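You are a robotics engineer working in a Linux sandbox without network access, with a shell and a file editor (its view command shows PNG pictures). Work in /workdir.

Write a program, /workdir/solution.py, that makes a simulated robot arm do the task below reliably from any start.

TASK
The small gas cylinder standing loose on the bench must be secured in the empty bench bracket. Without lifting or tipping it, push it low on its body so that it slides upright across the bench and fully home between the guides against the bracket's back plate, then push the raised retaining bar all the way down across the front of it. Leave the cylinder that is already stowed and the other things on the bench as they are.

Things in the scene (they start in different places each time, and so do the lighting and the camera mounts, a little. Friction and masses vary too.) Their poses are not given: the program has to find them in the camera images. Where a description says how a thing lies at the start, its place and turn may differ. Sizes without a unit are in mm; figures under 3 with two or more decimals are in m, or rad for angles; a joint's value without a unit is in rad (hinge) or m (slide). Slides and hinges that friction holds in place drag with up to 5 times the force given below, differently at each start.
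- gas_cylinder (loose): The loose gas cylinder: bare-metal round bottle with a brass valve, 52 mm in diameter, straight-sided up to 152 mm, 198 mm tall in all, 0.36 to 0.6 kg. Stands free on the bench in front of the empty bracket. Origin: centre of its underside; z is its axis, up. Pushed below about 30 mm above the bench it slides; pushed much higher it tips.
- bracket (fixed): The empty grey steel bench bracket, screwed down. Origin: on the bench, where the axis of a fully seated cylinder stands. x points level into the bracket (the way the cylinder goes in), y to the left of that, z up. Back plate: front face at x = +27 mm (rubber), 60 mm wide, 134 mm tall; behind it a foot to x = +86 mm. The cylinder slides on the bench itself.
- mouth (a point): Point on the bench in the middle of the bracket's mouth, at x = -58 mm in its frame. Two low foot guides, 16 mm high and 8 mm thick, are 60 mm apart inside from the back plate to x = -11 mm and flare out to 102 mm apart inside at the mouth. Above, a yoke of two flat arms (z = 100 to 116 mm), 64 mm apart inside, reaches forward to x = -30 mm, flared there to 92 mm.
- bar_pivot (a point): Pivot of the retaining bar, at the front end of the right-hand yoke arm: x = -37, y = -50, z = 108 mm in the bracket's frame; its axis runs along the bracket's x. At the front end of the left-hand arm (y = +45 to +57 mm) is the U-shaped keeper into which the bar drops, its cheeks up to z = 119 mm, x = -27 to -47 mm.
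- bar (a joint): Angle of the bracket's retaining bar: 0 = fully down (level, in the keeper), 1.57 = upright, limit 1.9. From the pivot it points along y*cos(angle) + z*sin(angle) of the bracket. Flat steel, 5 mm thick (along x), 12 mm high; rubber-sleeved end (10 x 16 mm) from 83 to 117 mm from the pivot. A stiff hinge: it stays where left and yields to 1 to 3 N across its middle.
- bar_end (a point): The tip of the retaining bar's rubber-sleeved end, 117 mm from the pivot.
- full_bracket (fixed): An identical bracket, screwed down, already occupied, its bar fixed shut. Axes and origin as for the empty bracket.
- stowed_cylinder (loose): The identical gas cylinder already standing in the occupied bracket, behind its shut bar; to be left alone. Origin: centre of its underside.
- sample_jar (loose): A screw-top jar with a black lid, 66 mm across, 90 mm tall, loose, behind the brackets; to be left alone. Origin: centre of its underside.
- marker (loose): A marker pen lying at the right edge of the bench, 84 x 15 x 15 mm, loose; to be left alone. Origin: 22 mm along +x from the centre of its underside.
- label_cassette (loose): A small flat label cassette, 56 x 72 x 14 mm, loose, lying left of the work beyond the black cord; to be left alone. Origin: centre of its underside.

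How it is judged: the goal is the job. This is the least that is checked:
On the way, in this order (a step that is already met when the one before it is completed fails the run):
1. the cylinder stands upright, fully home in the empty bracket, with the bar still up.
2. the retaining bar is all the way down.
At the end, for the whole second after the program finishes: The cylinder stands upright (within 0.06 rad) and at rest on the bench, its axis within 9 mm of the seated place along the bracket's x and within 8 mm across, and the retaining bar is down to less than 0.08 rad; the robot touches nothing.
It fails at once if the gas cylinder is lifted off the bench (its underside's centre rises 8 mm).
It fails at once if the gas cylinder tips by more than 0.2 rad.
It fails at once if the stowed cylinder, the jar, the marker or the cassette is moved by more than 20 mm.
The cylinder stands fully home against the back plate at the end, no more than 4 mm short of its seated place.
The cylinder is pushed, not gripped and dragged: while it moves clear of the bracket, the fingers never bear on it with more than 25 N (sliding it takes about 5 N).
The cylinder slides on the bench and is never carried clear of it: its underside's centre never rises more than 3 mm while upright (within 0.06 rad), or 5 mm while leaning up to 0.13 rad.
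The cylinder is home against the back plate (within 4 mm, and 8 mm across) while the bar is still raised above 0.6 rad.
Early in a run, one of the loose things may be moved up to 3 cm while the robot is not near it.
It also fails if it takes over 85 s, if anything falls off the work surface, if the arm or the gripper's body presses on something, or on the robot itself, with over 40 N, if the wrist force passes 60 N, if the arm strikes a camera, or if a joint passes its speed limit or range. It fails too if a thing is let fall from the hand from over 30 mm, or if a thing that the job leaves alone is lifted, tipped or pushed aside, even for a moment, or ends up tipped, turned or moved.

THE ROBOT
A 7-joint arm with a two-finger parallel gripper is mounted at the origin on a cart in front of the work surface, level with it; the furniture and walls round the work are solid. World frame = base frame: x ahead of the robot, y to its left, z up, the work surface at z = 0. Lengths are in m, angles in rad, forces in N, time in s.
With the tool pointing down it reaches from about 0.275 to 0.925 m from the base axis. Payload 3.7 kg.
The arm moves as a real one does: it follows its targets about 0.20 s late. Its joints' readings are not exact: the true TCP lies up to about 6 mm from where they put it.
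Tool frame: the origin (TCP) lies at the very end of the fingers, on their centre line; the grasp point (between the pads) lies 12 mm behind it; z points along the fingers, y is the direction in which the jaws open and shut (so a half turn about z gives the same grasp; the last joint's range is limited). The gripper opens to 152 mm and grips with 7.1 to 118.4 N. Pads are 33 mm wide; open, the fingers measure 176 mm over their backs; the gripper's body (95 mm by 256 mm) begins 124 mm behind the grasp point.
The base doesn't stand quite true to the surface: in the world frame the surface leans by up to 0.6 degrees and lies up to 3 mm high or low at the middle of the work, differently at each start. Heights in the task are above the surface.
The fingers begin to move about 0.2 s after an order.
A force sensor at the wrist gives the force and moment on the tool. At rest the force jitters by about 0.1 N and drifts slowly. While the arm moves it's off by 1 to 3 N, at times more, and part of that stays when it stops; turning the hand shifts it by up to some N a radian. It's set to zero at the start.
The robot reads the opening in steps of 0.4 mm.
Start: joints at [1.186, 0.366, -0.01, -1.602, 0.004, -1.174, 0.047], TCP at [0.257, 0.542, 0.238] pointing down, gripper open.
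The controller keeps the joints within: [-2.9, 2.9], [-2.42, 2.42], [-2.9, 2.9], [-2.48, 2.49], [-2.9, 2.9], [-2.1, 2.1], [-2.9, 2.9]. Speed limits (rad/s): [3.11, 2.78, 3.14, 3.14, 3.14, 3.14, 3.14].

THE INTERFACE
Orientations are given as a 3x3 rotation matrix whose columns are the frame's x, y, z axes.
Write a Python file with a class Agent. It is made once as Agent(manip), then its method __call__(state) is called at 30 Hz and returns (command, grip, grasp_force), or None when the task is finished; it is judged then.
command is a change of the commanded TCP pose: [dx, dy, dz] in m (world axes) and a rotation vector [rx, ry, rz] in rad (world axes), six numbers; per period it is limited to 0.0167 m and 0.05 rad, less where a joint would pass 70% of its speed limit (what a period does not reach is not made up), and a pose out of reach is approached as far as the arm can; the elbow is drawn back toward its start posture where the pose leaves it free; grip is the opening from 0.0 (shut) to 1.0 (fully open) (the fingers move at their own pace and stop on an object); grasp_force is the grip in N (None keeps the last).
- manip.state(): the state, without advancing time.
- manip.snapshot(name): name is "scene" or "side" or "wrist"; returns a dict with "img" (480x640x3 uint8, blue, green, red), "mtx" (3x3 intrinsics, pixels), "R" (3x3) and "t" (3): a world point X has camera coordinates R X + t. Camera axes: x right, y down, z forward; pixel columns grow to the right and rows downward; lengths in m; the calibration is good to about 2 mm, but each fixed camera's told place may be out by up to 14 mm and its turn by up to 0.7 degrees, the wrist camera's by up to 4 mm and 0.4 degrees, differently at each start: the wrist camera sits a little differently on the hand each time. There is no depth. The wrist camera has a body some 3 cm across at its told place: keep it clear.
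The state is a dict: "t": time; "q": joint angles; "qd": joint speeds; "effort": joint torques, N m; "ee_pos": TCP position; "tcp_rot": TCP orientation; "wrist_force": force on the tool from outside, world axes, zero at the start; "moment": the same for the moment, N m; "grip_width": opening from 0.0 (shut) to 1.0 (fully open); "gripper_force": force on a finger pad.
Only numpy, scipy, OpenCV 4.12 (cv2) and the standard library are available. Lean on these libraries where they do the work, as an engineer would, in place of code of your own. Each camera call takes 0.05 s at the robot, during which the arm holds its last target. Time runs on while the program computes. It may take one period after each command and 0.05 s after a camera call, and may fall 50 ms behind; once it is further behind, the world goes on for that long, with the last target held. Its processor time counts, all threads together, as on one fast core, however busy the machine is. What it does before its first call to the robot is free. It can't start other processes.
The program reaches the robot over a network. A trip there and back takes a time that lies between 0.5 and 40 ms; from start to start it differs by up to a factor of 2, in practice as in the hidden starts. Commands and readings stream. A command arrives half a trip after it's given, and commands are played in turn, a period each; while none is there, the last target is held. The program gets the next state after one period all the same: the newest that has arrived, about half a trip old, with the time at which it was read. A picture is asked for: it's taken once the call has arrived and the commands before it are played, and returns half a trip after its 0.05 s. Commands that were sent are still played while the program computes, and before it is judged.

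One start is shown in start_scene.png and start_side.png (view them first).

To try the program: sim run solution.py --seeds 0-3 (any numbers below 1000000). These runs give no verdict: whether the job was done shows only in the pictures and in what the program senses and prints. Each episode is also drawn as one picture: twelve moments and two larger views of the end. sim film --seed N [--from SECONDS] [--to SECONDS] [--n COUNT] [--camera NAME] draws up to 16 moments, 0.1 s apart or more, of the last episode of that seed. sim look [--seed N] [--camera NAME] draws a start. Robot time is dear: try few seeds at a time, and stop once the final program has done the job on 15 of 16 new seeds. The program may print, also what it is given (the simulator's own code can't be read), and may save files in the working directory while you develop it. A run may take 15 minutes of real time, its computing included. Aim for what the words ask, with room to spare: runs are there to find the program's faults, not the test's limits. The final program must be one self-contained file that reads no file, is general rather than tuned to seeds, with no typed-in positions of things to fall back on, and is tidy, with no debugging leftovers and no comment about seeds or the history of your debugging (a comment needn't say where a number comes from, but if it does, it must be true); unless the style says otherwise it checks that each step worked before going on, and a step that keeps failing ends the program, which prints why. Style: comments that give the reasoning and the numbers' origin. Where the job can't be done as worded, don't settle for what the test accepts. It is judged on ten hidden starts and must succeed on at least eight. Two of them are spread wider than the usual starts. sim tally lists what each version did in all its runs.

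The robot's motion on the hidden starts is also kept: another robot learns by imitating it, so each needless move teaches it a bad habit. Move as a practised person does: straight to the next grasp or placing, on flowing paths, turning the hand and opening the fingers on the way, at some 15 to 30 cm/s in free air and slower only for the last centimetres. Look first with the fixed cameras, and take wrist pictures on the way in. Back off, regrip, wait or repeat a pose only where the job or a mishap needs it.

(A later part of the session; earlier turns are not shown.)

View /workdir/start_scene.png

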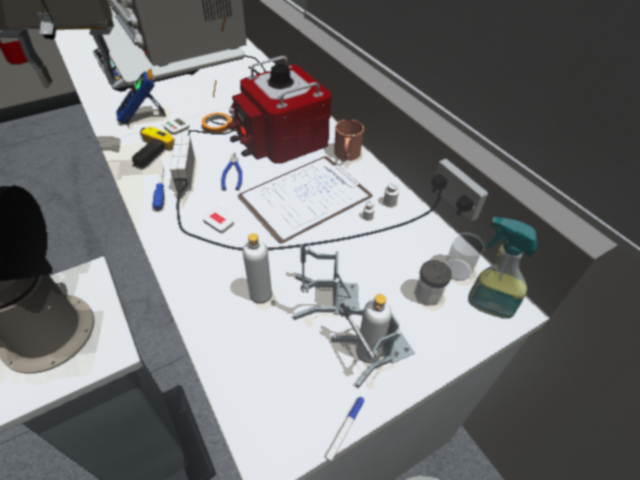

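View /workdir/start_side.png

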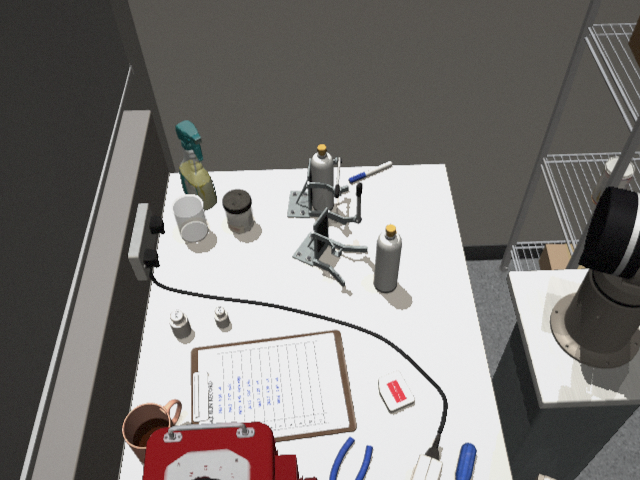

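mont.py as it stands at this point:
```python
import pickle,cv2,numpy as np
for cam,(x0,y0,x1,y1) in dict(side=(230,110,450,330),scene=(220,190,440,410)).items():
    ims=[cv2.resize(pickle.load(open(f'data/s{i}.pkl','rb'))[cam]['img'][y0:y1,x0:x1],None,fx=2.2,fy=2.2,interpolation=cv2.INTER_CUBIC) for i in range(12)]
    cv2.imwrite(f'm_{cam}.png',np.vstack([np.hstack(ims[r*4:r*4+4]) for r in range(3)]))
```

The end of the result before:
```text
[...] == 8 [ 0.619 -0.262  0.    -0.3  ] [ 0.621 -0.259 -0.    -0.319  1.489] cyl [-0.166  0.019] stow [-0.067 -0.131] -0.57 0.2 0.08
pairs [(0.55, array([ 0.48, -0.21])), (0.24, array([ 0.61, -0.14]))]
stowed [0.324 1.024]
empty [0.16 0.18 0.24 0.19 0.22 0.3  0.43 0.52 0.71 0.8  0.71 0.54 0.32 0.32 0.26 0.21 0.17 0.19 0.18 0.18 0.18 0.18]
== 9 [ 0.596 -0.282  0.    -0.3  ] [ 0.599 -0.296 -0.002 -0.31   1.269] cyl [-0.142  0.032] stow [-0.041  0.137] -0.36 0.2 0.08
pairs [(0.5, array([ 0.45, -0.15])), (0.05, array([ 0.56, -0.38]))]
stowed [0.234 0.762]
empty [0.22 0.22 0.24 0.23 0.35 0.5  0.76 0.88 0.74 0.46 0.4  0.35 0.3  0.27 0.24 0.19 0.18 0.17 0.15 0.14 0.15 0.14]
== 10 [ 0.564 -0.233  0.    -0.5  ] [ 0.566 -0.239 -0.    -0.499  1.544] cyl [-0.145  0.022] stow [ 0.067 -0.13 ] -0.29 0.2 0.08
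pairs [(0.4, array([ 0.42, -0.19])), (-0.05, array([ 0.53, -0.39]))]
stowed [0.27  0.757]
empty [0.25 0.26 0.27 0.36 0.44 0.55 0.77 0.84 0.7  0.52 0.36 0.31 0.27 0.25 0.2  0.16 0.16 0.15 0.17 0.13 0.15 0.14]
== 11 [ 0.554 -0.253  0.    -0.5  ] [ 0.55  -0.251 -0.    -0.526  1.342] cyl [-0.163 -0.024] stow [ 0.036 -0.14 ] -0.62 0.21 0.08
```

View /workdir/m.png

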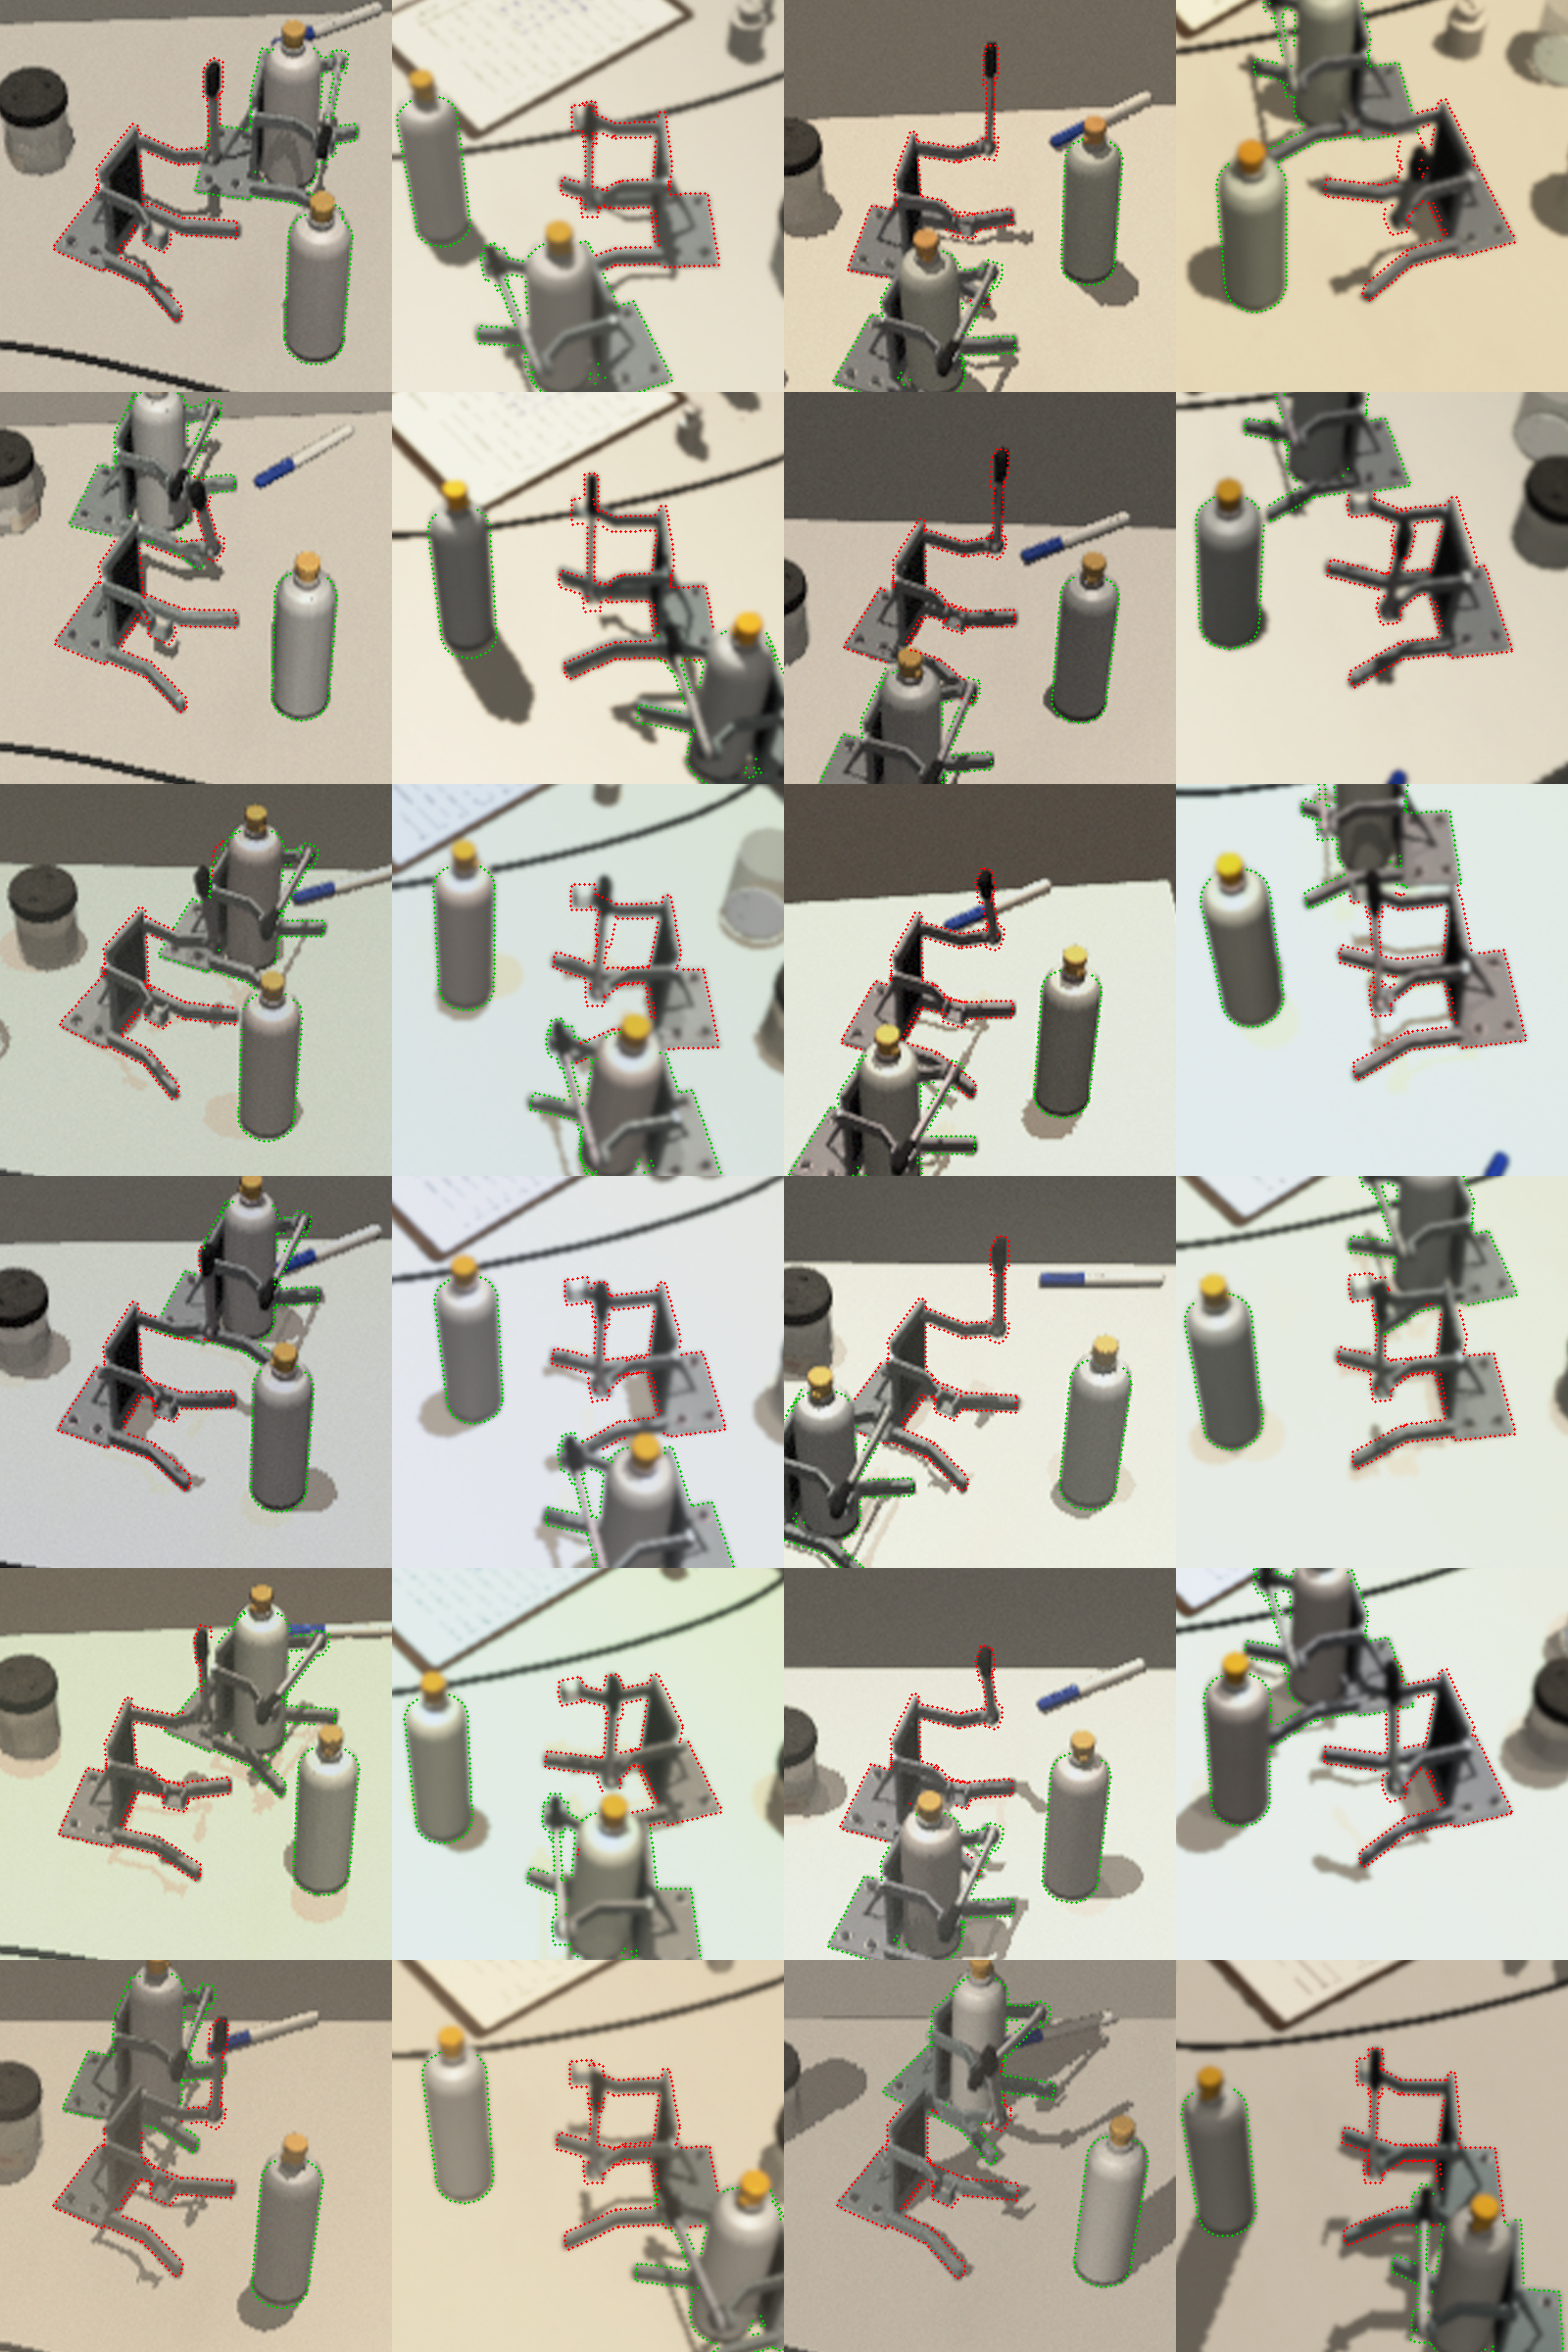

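```bash
cd /workdir; cat > solution.py <<'E'
"""Slide the loose gas cylinder into the empty bracket and swing the retaining bar down.

Seeing: the outlines of a solid model of the brackets, cylinders and fingertips are fitted
to the pictures. The fixed cameras give the layout; wrist pictures taken on the move then
place it relative to the fingertips, which cancels the errors of the mounts and joints.

Doing: the hand leans back so that its body clears the cylinder, and the two fingertips, a
little apart, cradle the cylinder low down like a V and push it home. The shut fingertips
then follow the bar round its pivot. Both pushes end on force, at a place that is checked.

Units are metres, radians, newtons and seconds; shapes are written in millimetres.
"""
import itertools
from collections import deque

import cv2
import numpy as np
from scipy.interpolate import BSpline
from scipy.ndimage import gaussian_filter1d
from scipy.optimize import approx_fprime
from scipy.spatial.transform import Rotation

cv2.setNumThreads(1)    # the processor time of all threads is charged
MM = 1e-3
DT = 1 / 30


class Mishap(Exception):
    """A step did not go as it should; the text says how."""


# ------------------------------------------------------------------------------ shapes
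# Every part is convex and given by its corners. Sizes are those of the task description;
# the ones it omits (plate, foot, yoke and hub thicknesses, the cylinder's shoulder, the
# fingers behind their pads) were read off pictures.

def box(xs, ys, zs):
    return np.array(list(itertools.product(xs, ys, zs)), float) * MM


def wall(a, b, thick, zs, side):
    """Upright strip whose inner face runs from a to b, on the left (+1) or mirrored (-1)."""
    a, b = np.array(a, float), np.array(b, float)
    out = np.array([b[1] - a[1], a[0] - b[0]]) * thick / np.linalg.norm(b - a)
    return np.array([[x, y * side, z] for x, y in (a, b, a + out, b + out) for z in zs]) * MM


def lathe(*rings):
    """Solid of revolution about z through the given (radius, height) rings."""
    turn = np.linspace(0, 2 * np.pi, 36, endpoint=False)
    return np.array([[r * np.cos(t), r * np.sin(t), z] for r, z in rings for t in turn]) * MM


FRAME = [box((29, 35), (-30, 30), (0, 134)),            # back plate
         box((33, 86), (-42, 42), (0, 4))]              # foot
FRAME += [wall(*strip, side) for side in (1, -1) for strip in (
    ((33, 30), (-11, 30), 8, (0, 16)), ((-11, 30), (-58, 51), 8, (0, 16)),          # guides
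    ((33, 32), (-10, 32), 4, (100, 116)), ((-10, 32), (-30, 46), 4, (100, 116)))]   # yoke
FITTINGS = [box((-47, -27), (45, 57), (98, 119)),       # keeper
            box((-44, -29), (-59, -41), (99, 117))]     # hub of the bar
BAR = [box((-2.5, 2.5), (0, 83), (-6, 6)), box((-5, 5), (83, 117), (-8, 8))]
PIVOT = np.array([-37, -50, 108]) * MM
RADIUS = 26 * MM
BARREL = lathe((26, 1), (26, 152))
CROWN = [lathe((26, 152), (23, 163), (12, 173)), lathe((11, 170), (11, 198))]
VALVE_Z = 190 * MM      # middle of the brass that shows from above
# Fingers are in the tool frame, with y counted outward from the face of the pad.
FINGERTIP = [box((-16.5, 16.5), (3, 12), (-30, 0)), box((-16, 16), (0, 3), (-32, -1))]
FINGER_ROOT = box((-19, 19), (0, 30), (-140, -33))
HOUSING_IN_VIEW = box((-30, 36), (-128, 128), (-225, -136))

# (body, corners, traced). Parts that are not traced have a rough or glinting outline and
# serve only to hide what lies behind them.
PARTS = ([("bracket", p, True) for p in FRAME] + [("bar", p, True) for p in BAR]
         + [("full", p, True) for p in FRAME + [BARREL]] + [("shut_bar", p, True) for p in BAR]
         + [("cylinder", BARREL, True)]
         + [(body, p, False) for body in ("bracket", "full") for p in FITTINGS]
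         + [(body, p, False) for body in ("cylinder", "full") for p in CROWN])
HAND_PARTS = ([(body, p, True) for body in ("finger", "thumb") for p in FINGERTIP]
              + [(body, FINGER_ROOT, False) for body in ("finger", "thumb")]
              + [("tool", HOUSING_IN_VIEW, False)])


def only(*bodies):
    return [part for part in PARTS if part[0] in bodies]


# --------------------------------------------------------------------------- the scene
# One vector x holds all that is estimated: the seat of the empty bracket, its heading and
# bar angle, the bench's slope, the two cylinders, and each camera's shift and turn.
SEAT, SEAT_XY, SEAT_Z, YAW, BAR_ANGLE, SLOPE = slice(0, 3), slice(0, 2), 2, 3, 4, slice(5, 7)
CYL, STOWED, STOWED_YAW = slice(7, 9), slice(9, 11), 11
MOUNT = {"wrist": slice(12, 18), "side": slice(18, 24), "scene": slice(24, 30)}
# Standard deviations before a fit. Those of the bench and the mounts are about half the
# stated bounds; places are left loose enough for the pictures to decide.
SPREAD = np.r_[0.02, 0.02, 0.004, 0.1, 0.1, 0.005, 0.005, 0.02, 0.02, 0.02, 0.02, 0.1,
               [0.002] * 3, [0.004] * 3, ([0.008] * 3 + [0.007] * 3) * 2]


def turn(x=0.0, y=0.0, z=0.0):
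    return cv2.Rodrigues(np.array([x, y, z], float))[0]


def bench_z(x, xy):
    return x[SEAT_Z] + (xy - x[SEAT_XY]) @ x[SLOPE]


def scene_frames(x):
    """Pose (R, p) of each body on the bench."""
    lean = turn(x[SLOPE][1], -x[SLOPE][0])
    frames = {body: (lean @ turn(z=yaw), np.array([*xy, bench_z(x, xy)])) for body, xy, yaw in (
        ("bracket", x[SEAT_XY], x[YAW]), ("full", x[STOWED], x[STOWED_YAW]), ("cylinder", x[CYL], 0))}
    for bar, base, angle in (("bar", "bracket", x[BAR_ANGLE]), ("shut_bar", "full", 0)):
        R, p = frames[base]
        frames[bar] = R @ turn(angle), p + R @ PIVOT
    return frames


def placed(frame, points):
    return points @ frame[0].T + frame[1]


def from_seat(x, xy):
    """A place on the bench in the empty bracket's axes."""
    return (xy - x[SEAT_XY]) @ turn(z=x[YAW])[:2, :2]


def grid(half, step):
    ticks = np.arange(-half, half + step / 2, step)
    return np.stack(np.meshgrid(ticks, ticks), -1).reshape(-1, 2)


# ------------------------------------------------------------------------------ seeing

class View:
    """One picture, and the measurements of the model that can be made in it."""

    def __init__(self, name, shot):
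        self.name, self.img, self.K, self.R, self.t = name, shot["img"], shot["mtx"], shot["R"], shot["t"]
        self.grey = cv2.cvtColor(self.img, cv2.COLOR_BGR2GRAY).astype(np.float32)
        self.parts, self.hand = PARTS, {}

    def show_hand(self, mount, gap):
        """Add the hand to a wrist picture; mount is the tool's told pose in camera axes."""
        R, p = self.R.T @ mount[0], self.R.T @ (mount[1] - self.t)
        half = R[:, 1] * gap / 2
        self.hand = {"tool": (R, p), "finger": (R, p + half), "thumb": (R * [1, -1, 1], p - half)}
        self.parts = PARTS + HAND_PARTS

    def frames(self, x):
        return {**scene_frames(x), **self.hand}

    def matrix(self, x):
        """Projection matrix, corrected by this camera's estimated mounting error."""
        error = x[MOUNT[self.name]]
        twist = turn(*error[3:])
        return self.K @ np.c_[twist @ self.R, twist @ self.t + error[:3]]

    def project(self, x, points):
        P = self.matrix(x)
        q = points @ P[:, :3].T + P[:, 3]
        return q[:, :2] / np.maximum(q[:, 2:], 0.01)

    def valves(self):
        """Where each brass-coloured blob would stand on the bench if it were a valve."""
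        # The lamps are tinted, so the brightest pixels (the white bench) set the balance.
        white = np.median(self.img[self.grey >= np.percentile(self.grey, 85)], axis=0)
        hsv = cv2.cvtColor((self.img * (white.min() / white)).astype(np.uint8), cv2.COLOR_BGR2HSV)
        _, _, stats, centres = cv2.connectedComponentsWithStats(cv2.inRange(hsv, (10, 100, 70), (35, 255, 255)))
        area = stats[:, cv2.CC_STAT_AREA]
        centres = centres[(area > 15) & (area < 400)]       # a valve covers some 100 pixels
        eye = -self.R.T @ self.t
        rays = np.c_[centres, np.ones(len(centres))] @ np.linalg.inv(self.K).T @ self.R
        return (eye + rays * (VALVE_Z - eye[2]) / rays[:, 2:])[:, :2]

    def outline(self, x, parts, spacing):
        """Per body: points of its outline against the background, and their outward normals."""
        frames = self.frames(x)
        covered = np.zeros(self.grey.shape, np.uint8)
        rims = {}
        for body, corners, traced in parts:
            uv = self.project(x, placed(frames[body], corners))
            hull = cv2.convexHull(uv.astype(np.float32), returnPoints=False).ravel()
            cv2.fillConvexPoly(covered, np.round(uv[hull] * 16).astype(np.int32), 1, shift=4)
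            if traced:
                hull = np.r_[hull, hull[0]]
                edge = np.diff(uv[hull], axis=0)
                length = np.linalg.norm(edge, axis=1) + 1e-9
                run = np.r_[0, np.cumsum(length)]
                along = np.arange(spacing / 2, min(run[-1], 2000), spacing)
                i = np.searchsorted(run, along) - 1
                share = ((along - run[i]) / length[i])[:, None]
                points = corners[hull[i]] * (1 - share) + corners[hull[i + 1]] * share
                rims.setdefault(body, []).append(np.c_[points, edge[i, ::-1] * [1, -1] / length[i, None]])
        result = {}
        for body, rows in rims.items():
            points, normals = np.hsplit(np.vstack(rows), 2 * [3])[::2]
            beside = np.round(self.project(x, placed(frames[body], points)) + 2.5 * normals).astype(int)
            free = np.all((beside > 5) & (beside < np.array(covered.shape[::-1]) - 6), axis=1)
            free[free] = covered[beside[free, 1], beside[free, 0]] == 0
            if free.any():
                result[body] = points[free], normals[free]
        return result

    def prepare_search(self, blur):
        """Make the brightness gradient, levelled so that clear edges all count about 1."""
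        soft = cv2.GaussianBlur(cv2.log(self.grey + 20), (0, 0), blur)
        gx, gy = (cv2.Sobel(soft, -1, k, 1 - k, scale=1 / 8) for k in (1, 0))
        size = cv2.magnitude(gx, gy) + 0.1 / blur
        self.gradient = cv2.merge([gx / size, gy / size])

    def match(self, x, body, parts, shifts):
        """For each shift along the bench: how well a body's outline runs from dark to light."""
        rim = self.outline(x, parts, 5).get(body)
        if rim is None:
            return np.zeros(len(shifts))
        P = self.matrix(x)
        base = (placed(self.frames(x)[body], rim[0]) @ P[:, :3].T + P[:, 3]).astype(np.float32)
        moves = (shifts @ P[:, :2].T).astype(np.float32)
        u, v, w = (moves[:, k, None] + base[:, k] for k in range(3))
        found = cv2.remap(self.gradient, u / w, v / w, cv2.INTER_LINEAR)
        return np.einsum("ijk,jk->i", found, rim[1].astype(np.float32)) / len(base)

    def edges(self, x, reach):
        """Per body: outline points, normals, and where along each normal the picture has the edge."""
        frames = self.frames(x)
        steps = np.arange(-reach - 1, reach + 1.01, 0.5)
        at = steps[1:-1]
        result = {}
        for body, (points, normals) in self.outline(x, self.parts, 4).items():
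            uv = self.project(x, placed(frames[body], points))
            across = (uv[:, None] + normals[:, None] * steps[:, None]).astype(np.float32)
            line = cv2.remap(self.grey, across, None, cv2.INTER_LINEAR, borderMode=cv2.BORDER_REPLICATE)
            rise = line[:, 2:] - line[:, :-2]
            # Relative contrast favours a dark thing's own edge over that of its shadow.
            merit = rise / (line[:, 2:] + line[:, :-2] + 40) * np.exp(-0.5 * (at / reach) ** 2)
            peak = (rise[:, 1:-1] >= rise[:, :-2]) & (rise[:, 1:-1] > rise[:, 2:]) & (rise[:, 1:-1] > 6)
            rows = np.flatnonzero(peak.any(axis=1))
            i = np.argmax((merit[:, 1:-1] * peak)[rows], axis=1) + 1
            a, b, c = (rise[rows, i + k] for k in (-1, 0, 1))
            offset = at[i] + 0.25 * (a - c) / (a - 2 * b + c)       # top of the parabola
            result[body] = points[rows], normals[rows], (uv * normals).sum(1)[rows] + offset
        return result

    def misfit(self, x, edges):
        frames = self.frames(x)
        world = np.vstack([placed(frames[body], e[0]) for body, e in edges.items()])
        normals, marks = (np.concatenate([e[k] for e in edges.values()]) for k in (1, 2))
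        return (self.project(x, world) * normals).sum(1) - marks

    def darkness(self, x, body, points):
        uv = self.project(x, placed(self.frames(x)[body], points)).astype(np.float32)
        return -np.log(cv2.remap(self.grey, uv[None], None, cv2.INTER_LINEAR, borderValue=128) + 20).mean()


def fit_step(views, x, mean, cov, reach):
    """One robust Gauss-Newton step on the edges within reach (pixels), with a Gaussian prior."""
    H = np.linalg.inv(cov)
    g = H @ (x - mean)
    for view in views:
        edges = view.edges(x, reach)
        if not edges:
            continue
        r = view.misfit(x, edges)
        J = approx_fprime(x, view.misfit, 1e-6, edges).reshape(len(r), len(x))
        # Cauchy weights. Neighbouring points err together, so each counts as good to 1.5 px only.
        w = 1 / (1 + (r / (0.4 * reach)) ** 2) / 1.5 ** 2
        H = H + J.T @ (J * w[:, None])
        g = g + J.T @ (w * r)
    return x - np.linalg.solve(H, g), np.linalg.inv(H)


def bar_angle(views, x):
    """The angle at which the model's sleeve covers the blackest pixels and the bar's edges fit."""
    x = x.copy()
    sleeve = box([0], (87, 93, 100, 107, 113), (-3, 3))
    angles, scores = np.arange(0, 1.91, 0.05), []
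    for x[BAR_ANGLE] in angles:
        scores.append(sum(v.darkness(x, "bar", sleeve) + 2 * v.match(x, "bar", only("bar"), np.zeros((1, 2)))[0]
                          for v in views))
    return angles[np.argmax(scores)]


def survey(views):
    """Find the whole layout in the two fixed cameras' pictures."""
    x = np.zeros(len(SPREAD))
    x[BAR_ANGLE] = np.pi / 2
    for view in views:
        view.prepare_search(1.5)
    near = grid(6 * MM, 2 * MM)
    headings = np.arange(-1.4, 1.41, 0.1)       # any bracket that opens toward the robot

    # A valve is a brass blob that both cameras put at one place, give or take their errors.
    # Of those, the loose cylinder has the best bare outline, the stowed one the best bracket.
    pairs = [np.array(p) for p in itertools.product(*(v.valves() for v in views))
             if np.linalg.norm(p[0] - p[1]) < 0.07]

    def score(pair, body, slot):
        total = 0
        for view, x[slot] in zip(views, pair):
            total += view.match(x, body, only(body), near).max()
        return total / len(views)

    loose = max(pairs, key=lambda pair: score(pair, "cylinder", CYL), default=None)
    if loose is None:
        raise Mishap("no cylinder is to be seen")
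    options = [(score(pair, "full", STOWED), x[STOWED_YAW], pair) for pair in pairs
               if 0.05 < np.linalg.norm(pair - loose, axis=1).min() < 0.45 for x[STOWED_YAW] in headings]
    if not options:
        raise Mishap("the stowed cylinder is not to be seen")
    _, x[STOWED_YAW], stowed = max(options, key=lambda option: option[0])
    x[CYL], x[STOWED] = loose.mean(0), stowed.mean(0)
    for view, error in zip(views, (loose - x[CYL] + stowed - x[STOWED]) / 2):
        x[MOUNT[view.name]][:3] = view.R[:, :2] @ error

    # The empty bracket faces the loose cylinder: try seats 8 to 26 cm beyond it.
    options = []
    for x[YAW] in headings:
        axes = turn(z=x[YAW])[:2, :2]
        x[SEAT_XY] = x[CYL] + axes @ [0.17, 0]
        shifts = grid(90 * MM, 5 * MM) @ axes.T
        scores = np.mean([v.match(x, "bracket", only("bracket", "bar"), shifts) for v in views], axis=0)
        scores[np.linalg.norm(x[SEAT_XY] + shifts - x[STOWED], axis=1) < 0.09] = -1
        options.append((scores.max(), x[YAW], x[SEAT_XY] + shifts[scores.argmax()]))
    best, x[YAW], x[SEAT_XY] = max(options, key=lambda option: option[0])
    if best < 0.25:     # a bracket scores about 0.5, clutter up to 0.2
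        raise Mishap("the empty bracket is not to be seen")

    mean = x.copy()
    mean[MOUNT["side"]] = mean[MOUNT["scene"]] = 0
    for reach in (4, 4, 3, 3, 2):
        x, _ = fit_step(views, x, mean, np.diag(SPREAD ** 2), reach)
    x[BAR_ANGLE] = bar_angle(views, x)
    return x


# ---------------------------------------------------------------------------- planning
# A hand pose is (x, y, z, heading, tilt, roll). The place is that of the "nose", midway
# between the fingertips' leading corners, which are what touches the cylinder. Tilt leans
# the wrist back from the nose; roll leans it to the right.
NOSE = 16.5 * MM            # half the pad's width, ahead of the TCP
STROKE = 152 * MM
GAP = 26 * MM               # touches the cylinder 30 degrees to each side; 50 mm wide, within the guides' 60
CRADLE = np.sqrt(RADIUS ** 2 - (GAP / 2) ** 2)      # from the nose to the cradled cylinder's axis
PUSH_Z = 21 * MM            # 9 mm below the tipping height; the trailing corners clear the bench by 7
TILT = 0.42                 # keeps the body behind the raised bar when the cylinder is home
MIN_TILT = 0.2
# Link sizes, fitted to the joint and TCP readings. With the elbow at its limit the wrist is
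# 0.34 m from the shoulder; nearer than that the whole arm has to swing round.
SHOULDER, WRIST_TO_TCP, FOLDED = np.array([0, 0, 0.3034]), 0.4102, 0.34
HOUSING = np.array([[-32, -128, -263], [32, 128, -140]]) * MM
FREE, SLIDE, TOUCH, CREEP = 0.28, 0.10, 0.035, 0.010    # speeds
ACCEL = 0.5


def tool_pose(pose):
    """TCP position and rotation of a hand pose, or of an array of them."""
    angles = np.stack([pose[..., 3], pose[..., 5], -pose[..., 4]], -1)
    R = Rotation.from_euler("ZXY", angles).as_matrix() * [1, -1, -1]
    return pose[..., :3] - NOSE * R[..., 0], R


def hand_pose(tcp, R):
    heading, roll, pitch = Rotation.from_matrix(R * [1, -1, -1]).as_euler("ZXY")
    return np.r_[tcp + NOSE * R[:, 0], heading, -pitch, roll]


def curve(controls, count):
    """Points of the smooth curve that runs from the first control point to the last."""
    degree = min(3, len(controls) - 1)
    knots = np.r_[[0] * degree, np.linspace(0, 1, len(controls) - degree + 1), [1] * degree]
    return BSpline(knots, np.array(controls), degree)(np.linspace(0, 1, count))


def ease_elbow(poses):
    """Take tilt off, down to MIN_TILT, wherever the wrist would come too near the shoulder."""
    tcp, R = tool_pose(poses)
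    arm = tcp - WRIST_TO_TCP * R[..., 2] - SHOULDER
    eased = poses.copy()
    if np.linalg.norm(arm, axis=1).min() < FOLDED:
        for _ in range(4):
            tcp, R = tool_pose(eased)
            spare = np.linalg.norm(tcp - WRIST_TO_TCP * R[..., 2] - SHOULDER, axis=1) - FOLDED
            eased[:, 4] = np.clip(eased[:, 4] + spare / 0.35, np.minimum(MIN_TILT, poses[:, 4]), poses[:, 4])
        eased[:, 4] = poses[:, 4] - gaussian_filter1d(poses[:, 4] - eased[:, 4], 3, mode="nearest")
    return eased


def push_poses(x, start, tilt, roll):
    """Hand poses that slide a cylinder from start to 6 mm past the seat (the force ends the push)."""
    start = from_seat(x, start)
    # Straight for a point inside the flare, rounding off to enter the parallel guides square.
    bend = np.array([max(-0.04, start[0] / 2), 0])
    track = curve([start, (start + bend) / 2, bend + 0.2 * (start - bend), bend, bend / 2, [0.006, 0]], 60)
    ahead = np.gradient(track, axis=0)
    # The V holds the cylinder over +-30 degrees, so the hand need follow only part of the bend.
    heading = x[YAW] + 0.6 * np.arctan2(ahead[:, 1], ahead[:, 0])
    nose = x[SEAT_XY] + track @ turn(z=x[YAW])[:2, :2].T - CRADLE * np.c_[np.cos(heading), np.sin(heading)]
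    # Extra tilt and roll lower the trailing corner; the nose goes up by half of that.
    drop = 2 * NOSE * (np.sin(tilt) - np.sin(TILT)) + 25 * MM * abs(np.sin(roll))
    return np.c_[nose, bench_z(x, nose) + PUSH_Z + drop / 2, heading, np.tile([tilt, roll], (len(nose), 1))]


def choose_lean(x):
    """The least extra tilt and roll with which the wide body passes the stowed cylinder."""
    frames = scene_frames(x)
    stowed = placed(frames["full"], np.vstack([lathe((26, 125), (26, 138), (11, 185))] + CROWN)[::2])
    away = np.sign(from_seat(x, x[STOWED])[1])
    options = []
    for tilt, roll in itertools.product(TILT + np.arange(3) * 0.06, away * np.arange(6) * 0.04):
        tcp, R = tool_pose(ease_elbow(push_poses(x, x[CYL], tilt, roll))[::-5])
        local = np.einsum("nij,nki->nkj", R, stowed - tcp[:, None])
        outside = np.maximum(HOUSING[0] - local, local - HOUSING[1])
        room = (np.linalg.norm(np.maximum(outside, 0), axis=2) + np.minimum(outside.max(axis=2), 0)).min()
        options.append((min(room, 0.015) - 0.01 * (abs(roll) + 1.5 * tilt), room, tilt, roll))
        if room > 0.015 and len(options) == 1:
            break
    return max(options)[1:]


def route_in(x, here, start, lean):
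    """Rows of (pose, top speed): from here, down behind the cylinder at start, and on to the seat."""
    push = push_poses(x, start, *lean)
    first = push[0]
    back = np.r_[-np.cos(first[3]), -np.sin(first[3]), 0, 0, 0, 0]
    up = np.eye(6)[2]
    # Keep high until over the spot: that clears the clutter and shows the bracket to the wrist.
    over = first + 0.03 * back + 0.23 * up
    midway = (here + over) / 2
    midway[3:] = 0.3 * here[3:] + 0.7 * over[3:]
    way = curve([here, midway, over, first + 0.03 * back + 0.09 * up, first + 0.028 * back + 0.005 * up,
                 first + 0.015 * back, first], 101)[:-1]
    poses = ease_elbow(np.vstack([way, push]))
    from_contact = np.linalg.norm(poses[:, :3] - first[:3], axis=1)
    from_end = np.linalg.norm(poses[:, :3] - push[-1, :3], axis=1)
    speed = np.r_[np.interp(from_contact[:len(way)], [0.01, 0.2], [TOUCH, FREE]),
                  np.interp(from_contact[len(way):], [0.004, 0.025], [TOUCH, SLIDE])]
    return np.c_[poses, np.minimum(speed, np.interp(from_end, [0.009, 0.035, 0.2], [CREEP, SLIDE, FREE]))]


# The bar is pushed on the inner end of its sleeve, 8 mm short of the keeper, whose cheeks
# would stop a finger. The nose overlaps the bar by 9 mm and stays 4 mm off the cylinder.
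LEVER, BAR_NOSE_X = 87 * MM, -30.5 * MM
# The leaning tip meets the sleeve's front edge (x = -42 mm) this far below the nose.
TIP_RISE = (BAR_NOSE_X + 42 * MM) * np.tan(TILT)
SHUT_Z = PIVOT[2] + 8 * MM + TIP_RISE


def bar_poses(x, angles):
    """Hand poses with the left edge of the shut fingertips (12 mm off centre) on the bar."""
    c, s = np.cos(angles), np.sin(angles)
    nose = np.c_[np.full(len(c), BAR_NOSE_X), PIVOT[1] + LEVER * c - 8 * MM * s - 12 * MM,
                 PIVOT[2] + LEVER * s + 8 * MM * c + TIP_RISE]
    return np.c_[placed(scene_frames(x)["bracket"], nose), np.tile([x[YAW], TILT, 0], (len(c), 1))]


def route_to_bar(x, here):
    """Rows of (pose, top speed): back out, up round the far side of the bar, and down with it."""
    angles = np.linspace(x[BAR_ANGLE] + 0.15, -0.08, 60)    # 13 mm of run-up, 7 mm of overrun
    arc = bar_poses(x, angles)
    back, right, up = (np.r_[axis, 0, 0, 0] for axis in scene_frames(x)["bracket"][0].T * [[-1], [-1], [1]])
    # The hand keeps its lean and its line until the body is above the stowed cylinder.
    rise = max(0.5 * (arc[0, 2] - here[2]), 0.01)
    way = curve([here, here + 0.02 * back + 0.005 * up, here + 0.045 * back + rise * up,
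                 arc[0] + 0.04 * back + 0.008 * right, arc[0] + 0.002 * back + 0.02 * right, arc[0]], 61)[:-1]
    speed = np.r_[np.interp(np.arange(60), [0, 20, 40, 55], [0.06, 0.25, 0.2, 0.07]),
                  np.interp(angles, [0.04, 0.4, angles[0] - 0.45, angles[0] - 0.25], [CREEP, 0.12, 0.12, 0.07])]
    return np.c_[np.vstack([way, arc]), speed]


# ------------------------------------------------------------------------------ acting

class Agent:
    def __init__(self, manip):
        self.manip = manip
        self.script = self.job()
        self.state = None
        self.gap = STROKE
        self.thought = None                     # a computation that goes on between commands
        self.trail = deque(maxlen=12)           # the last 0.4 s of summed commands
        self.drift = np.zeros(6)
        self.forces = deque(maxlen=30)

    def __call__(self, state):
        self.state = state
        self.forces.append(state["wrist_force"])
        return next(self.script, None)

    # -- moving

    def where(self):
        return hand_pose(self.state["ee_pos"], self.state["tcp_rot"])

    def force_step(self):
        """The force now, less that of half a second ago: free of the sensor's slow errors."""
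        forces = np.array(self.forces)
        return forces[-2:].mean(axis=0) - np.median(forces[:20], axis=0)

    def command(self, pose):
        """The order that takes the hand to pose in this period."""
        self.pose = pose
        # The controller drops what a period does not reach. Such losses show as a distance
        # between the arm and the trail it follows 0.2 s late, and are made up gradually.
        if len(self.trail) == self.trail.maxlen:
            error = self.where() - np.array(self.trail)[2:9] - self.drift
            nearest = curve(error, 40)
            self.drift += 0.06 * nearest[np.argmin(np.linalg.norm(nearest * [1, 1, 1, 0.2, 0.2, 0.2], axis=1))]
        self.trail.append(pose - self.drift)
        (p0, p1), (R0, R1) = tool_pose(np.array([self.trail[-2], self.trail[-1]]))
        return np.r_[p1 - p0, Rotation.from_matrix(R1 @ R0.T).as_rotvec()], self.gap / STROKE, 60.0

    def follow(self, route, watch):
        """Run along a route until watch(row) is true (returns True) or the route ends.

        A new self.route of the same length is blended in while the hand moves.
        """
        self.route = route
        blend, row, speed = route.copy(), 0.0, 0.0
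        route, rows = route.copy(), np.arange(len(route))
        while row < rows[-1]:
            if watch(row):
                return True
            self.think()
            blend += 0.3 * (self.route - blend)
            route += 0.3 * (blend - route)
            run = np.r_[0, np.cumsum(np.linalg.norm(np.diff(route[:, :3], axis=0), axis=1) + 1e-9)]
            # Brake in time for every slower stretch ahead.
            limit = np.sqrt(np.minimum.accumulate((route[:, 6] ** 2 + 2 * ACCEL * run)[::-1])[::-1] - 2 * ACCEL * run)
            speed = min(speed + ACCEL * DT, np.interp(row, rows, limit))
            row = np.interp(np.interp(row, rows, run) + speed * DT, run, rows)
            yield self.command(np.array([np.interp(row, rows, column) for column in route.T[:6]]))
        for _ in range(9):      # the arm is still 0.2 s behind
            if watch(row):
                return True
            self.think()
            yield self.command(self.pose)
        return False

    def think(self):
        if self.thought is not None and next(self.thought, "done") == "done":
            self.thought = None

    def withdraw(self, back, up):
        """Leave a contact or a mishap the way the hand came in."""
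        heading = self.pose[3]
        away = np.r_[-back * np.cos(heading), -back * np.sin(heading), 0, 0, 0, 0]
        lift = up * np.eye(6)[2]
        poses = ease_elbow(curve([self.pose, self.pose + 0.7 * away + 0.2 * lift, self.pose + away + lift], 30))
        yield from self.follow(np.c_[poses, np.r_[[0.2] * 29, 0.03]], lambda row: False)

    # -- looking

    def fixed_views(self):
        return [View(name, self.manip.snapshot(name)) for name in ("side", "scene")]

    def wrist_view(self):
        view = View("wrist", self.manip.snapshot("wrist"))
        view.show_hand(self.mount, self.state["grip_width"] * STROKE)
        return view

    def absorb(self, view, cylinder, search):
        """Update the scene from a wrist picture, one slice of the work per period.

        The cylinder is sought within search of where it is expected, for it may have been moved.
        """
        x, cov = self.x.copy(), self.cov.copy()
        x[CYL] = cylinder
        cov[CYL], cov[:, CYL] = 0, 0
        cov[CYL, CYL] = np.eye(2) * 0.01 ** 2
        cov[SEAT, SEAT] += np.eye(3) * 0.001 ** 2       # the joints' errors change as the arm moves
        view.prepare_search(2.5)
        yield
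        if self.cov[0, 0] > 0.005 ** 2:     # known from the fixed cameras only, so up to 2 cm out
            shifts = grid(24 * MM, 2 * MM)
            scores = sum(view.match(x, body, view.parts, shifts) for body in ("bracket", "full"))
            if scores.max() > 0.4:
                for slot in (SEAT_XY, STOWED, CYL):
                    x[slot] += shifts[scores.argmax()]
            yield
        shifts = grid(search, 2.5 * MM)
        scores = view.match(x, "cylinder", [p for p in view.parts if p[0] in ("cylinder", *view.hand)], shifts)
        self.seen = scores.max()
        if scores.max() > 0.3:
            x[CYL] += shifts[scores.argmax()]
        mean = x.copy()
        for reach in (8, 6, 4, 3, 2):
            yield
            x, fitted = fit_step([view], x, mean, cov, reach)
        self.x, self.cov = x, fitted

    # -- the job

    def slide_home(self):
        """Come down behind the cylinder and push it against the back plate."""
        here, start = self.pose, self.x[CYL].copy()
        _, *lean = choose_lean(self.x)
        route = route_in(self.x, here, start, lean)
        contact = len(route) - 60
        looks = ["far", "near", "pushing"]

        def look(kind, view):
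            nonlocal start, lean
            if kind == "pushing":
                hand = hand_pose(*view.hand["tool"][::-1])
                cradled = hand[:2] + CRADLE * np.array([np.cos(hand[3]), np.sin(hand[3])])
                yield from self.absorb(view, cradled, 0.015)
                if np.linalg.norm(self.x[CYL] - cradled) > 0.008:
                    raise Mishap("the cylinder has slipped off the fingertips")
            else:
                yield from self.absorb(view, self.x[CYL], 0.045)
                start = self.x[CYL].copy()
            yield
            self.route = route_in(self.x, here, start, lean)

        def watch(row):
            hand = self.where()
            short = -from_seat(self.x, hand[:2])[0] - CRADLE
            if looks and self.thought is None:
                offset = hand[:3] - self.route[contact, :3]
                due = {"far": np.linalg.norm(offset[:2]) < 0.13, "near": offset[2] < 0.12,
                       "pushing": row > contact + 5 and short < 0.1}
                if due[looks[0]]:
                    self.thought = look(looks.pop(0), self.wrist_view())
                    self.gap = GAP
            step = self.force_step()
            if short < 0.008 and row > contact:
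                return -step[:2] @ [np.cos(self.x[YAW]), np.sin(self.x[YAW])] > 6
            if np.linalg.norm(step) > 15:
                raise Mishap("the hand met something on its way")
            return False

        if not (yield from self.follow(route, watch)):
            raise Mishap("the back plate was not felt")
        short = -from_seat(self.x, self.where()[:2])[0] - CRADLE
        print("short", short)
        if short > 0.004:
            raise Mishap(f"the cylinder stopped {short / MM:.0f} mm short of its seat")
        self.x[CYL] = self.x[SEAT_XY]

    def shut_bar(self):
        """Swing the bar down until it bottoms in the keeper."""
        def height():
            return self.where()[2] - self.x[SEAT_Z] - SHUT_Z

        def watch(row):
            if row > 15:
                self.gap = 0.0
            step = self.force_step()
            if row > 90 and height() < 0.008:
                return step[2] > 6
            if row > 20 and np.linalg.norm(step) > 22:
                raise Mishap("the hand met something on its way round with the bar")
            return False

        if not (yield from self.follow(route_to_bar(self.x, self.pose), watch)):
            raise Mishap("the bar's stop was not felt")
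        print("height", height())
        if height() > 0.005:
            raise Mishap(f"the bar stopped {height() / MM:.0f} mm high")

    def job(self):
        self.pose = self.where()
        self.trail.append(self.pose)
        shot = self.manip.snapshot("wrist")
        self.mount = shot["R"] @ self.state["tcp_rot"], shot["R"] @ self.state["ee_pos"] + shot["t"]
        try:
            self.x, self.cov = survey(self.fixed_views()), np.diag(SPREAD ** 2)
            yield from self.slide_home()
            yield from self.shut_bar()
            yield from self.withdraw(0.015, 0.04)
        except Mishap as why:
            print("Giving up:", why)
E
cat > dev.py <<'E'
import sys,pickle,time,hashlib,os
sys.path.insert(0,'/workdir')
import numpy as np
import solution as S
np.set_printoptions(precision=4,suppress=True,linewidth=200)
class Spy:
    def __init__(s,m,a): s.m=m;s.a=a
    def snapshot(s,n):
        r=s.m.snapshot(n); s.a.shots.append((n,r,s.a.state)); return r
    def state(s): return s.m.state()
class Agent(S.Agent):
    def __init__(s,m):
        s.shots=[];s.log=[];s.xs=[];super().__init__(Spy(m,s))
    def __call__(s,st):
        t=time.process_time()
        try: r=super().__call__(st)
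        except Exception:
            import traceback;traceback.print_exc();r=None
        s.log.append((st,s.pose.copy(),s.drift.copy(),time.process_time()-t))
        if hasattr(s,'x') and (not s.xs or np.any(s.xs[-1][1]!=s.x)): s.xs.append((st['t'],s.x.copy(),getattr(s,'seen',0)))
        if r is None:
            k=len(os.listdir('/workdir/runs'))
            h=hashlib.md5(s.shots[1][1]['img'].tobytes()).hexdigest()[:5]
            pickle.dump(dict(shots=s.shots,log=s.log,xs=s.xs,mount=s.mount),open(f'/workdir/runs/{h}.pkl','wb'))
            print('saved',h)
            for t,x,seen in s.xs: print(f'{t:5.2f}',x[:5],'cyl',x[7:9],'st',S.from_seat(x,x[9:11]),'mnt',(x[12:18]*1e3).round(1),round(float(seen),2))
        return r
E
mkdir -p runs
cat > t2.py <<'E'
from solution import *
import pickle,time
np.set_printoptions(precision=3,suppress=True,linewidth=200)
for i in range(12):
    d=pickle.load(open(f'data/s{i}.pkl','rb'));t=time.process_time()
    V=[View(n,d[n]) for n in('side','scene')]
    x=survey(V);t1=time.process_time()
    l=choose_lean(x);t2=time.process_time()
    r=route_in(x,hand_pose(d['st']['ee_pos'],d['st']['tcp_rot']),x[CYL],l[1:]);t3=time.process_time()
    tcp,R=tool_pose(r[:,:6]);w=np.linalg.norm(tcp-WRIST_TO_TCP*R[...,2]-SHOULDER,axis=1)
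    print(i,x[:5],from_seat(x,x[CYL]),from_seat(x,x[STOWED]),np.array(l),'tilt',r[[60,80,100,130,159],4],w.min().round(3),np.array([t1-t,t2-t1,t3-t2]))
E
OMP_NUM_THREADS=1 python3 t2.py
```

```text
0 [ 0.601 -0.199 -0.    -0.53   1.6  ] [-0.173  0.017] [-0.066 -0.148] [ 0.021  0.42  -0.16 ] tilt [0.419 0.392 0.419 0.42  0.42 ] 0.34 [0.314 0.018 0.002]
1 [ 0.602 -0.317 -0.002 -0.273  1.75 ] [-0.142 -0.016] [-0.031  0.147] [0.015 0.42  0.04 ] tilt [0.42 0.42 0.42 0.42 0.42] 0.368 [0.311 0.011 0.001]
2 [ 0.606 -0.201 -0.    -0.506  1.3  ] [-0.146 -0.005] [ 0.068 -0.149] [ 0.103  0.42  -0.   ] tilt [0.333 0.297 0.354 0.42  0.42 ] 0.334 [0.307 0.002 0.002]
3 [ 0.583 -0.34  -0.001 -0.378  1.6  ] [-0.151  0.015] [-0.049  0.178] [0.025 0.42  0.   ] tilt [0.382 0.352 0.402 0.42  0.42 ] 0.338 [0.312 0.002 0.002]
4 [ 0.637 -0.275 -0.    -0.524  1.35 ] [-0.142  0.031] [-0.024 -0.141] [ 0.017  0.42  -0.04 ] tilt [0.42 0.42 0.42 0.42 0.42] 0.379 [0.319 0.009 0.001]
5 [ 0.507 -0.313 -0.001 -0.462  1.25 ] [-0.136  0.025] [-0.022  0.165] [0.028 0.42  0.   ] tilt [0.241 0.202 0.258 0.42  0.42 ] 0.335 [0.293 0.002 0.002]
6 [ 0.607 -0.253  0.    -0.43   1.5  ] [-0.135  0.022] [-0.028 -0.159] [ 0.019  0.42  -0.   ] tilt [0.404 0.372 0.413 0.42  0.42 ] 0.34 [0.364 0.002 0.002]
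7 [ 0.555 -0.288 -0.002 -0.486  1.5  ] [-0.157 -0.001] [0.034 0.141] [0.069 0.42  0.   ] tilt [0.259 0.222 0.282 0.42  0.42 ] 0.333 [0.31  0.002 0.002]
8 [ 0.621 -0.259 -0.    -0.32   1.45 ] [-0.166  0.019] [-0.067 -0.131] [ 0.013  0.42  -0.2  ] tilt [0.363 0.332 0.387 0.42  0.42 ] 0.335 [0.327 0.017 0.002]
9 [ 0.598 -0.295 -0.004 -0.311  1.3  ] [-0.141  0.032] [-0.041  0.137] [0.018 0.42  0.16 ] tilt [0.375 0.346 0.398 0.42  0.42 ] 0.337 [0.325 0.02  0.002]
10 [ 0.566 -0.238 -0.    -0.498  1.6  ] [-0.144  0.022] [ 0.068 -0.13 ] [ 0.102  0.42  -0.   ] tilt [0.304 0.263 0.319 0.42  0.42 ] 0.335 [0.322 0.002 0.002]
11 [ 0.549 -0.25  -0.    -0.521  1.3  ] [-0.162 -0.022] [ 0.036 -0.14 ] [ 0.07  0.42 -0.  ] tilt [0.205 0.2   0.223 0.42  0.42 ] 0.323 [0.332 0.002 0.002]
```

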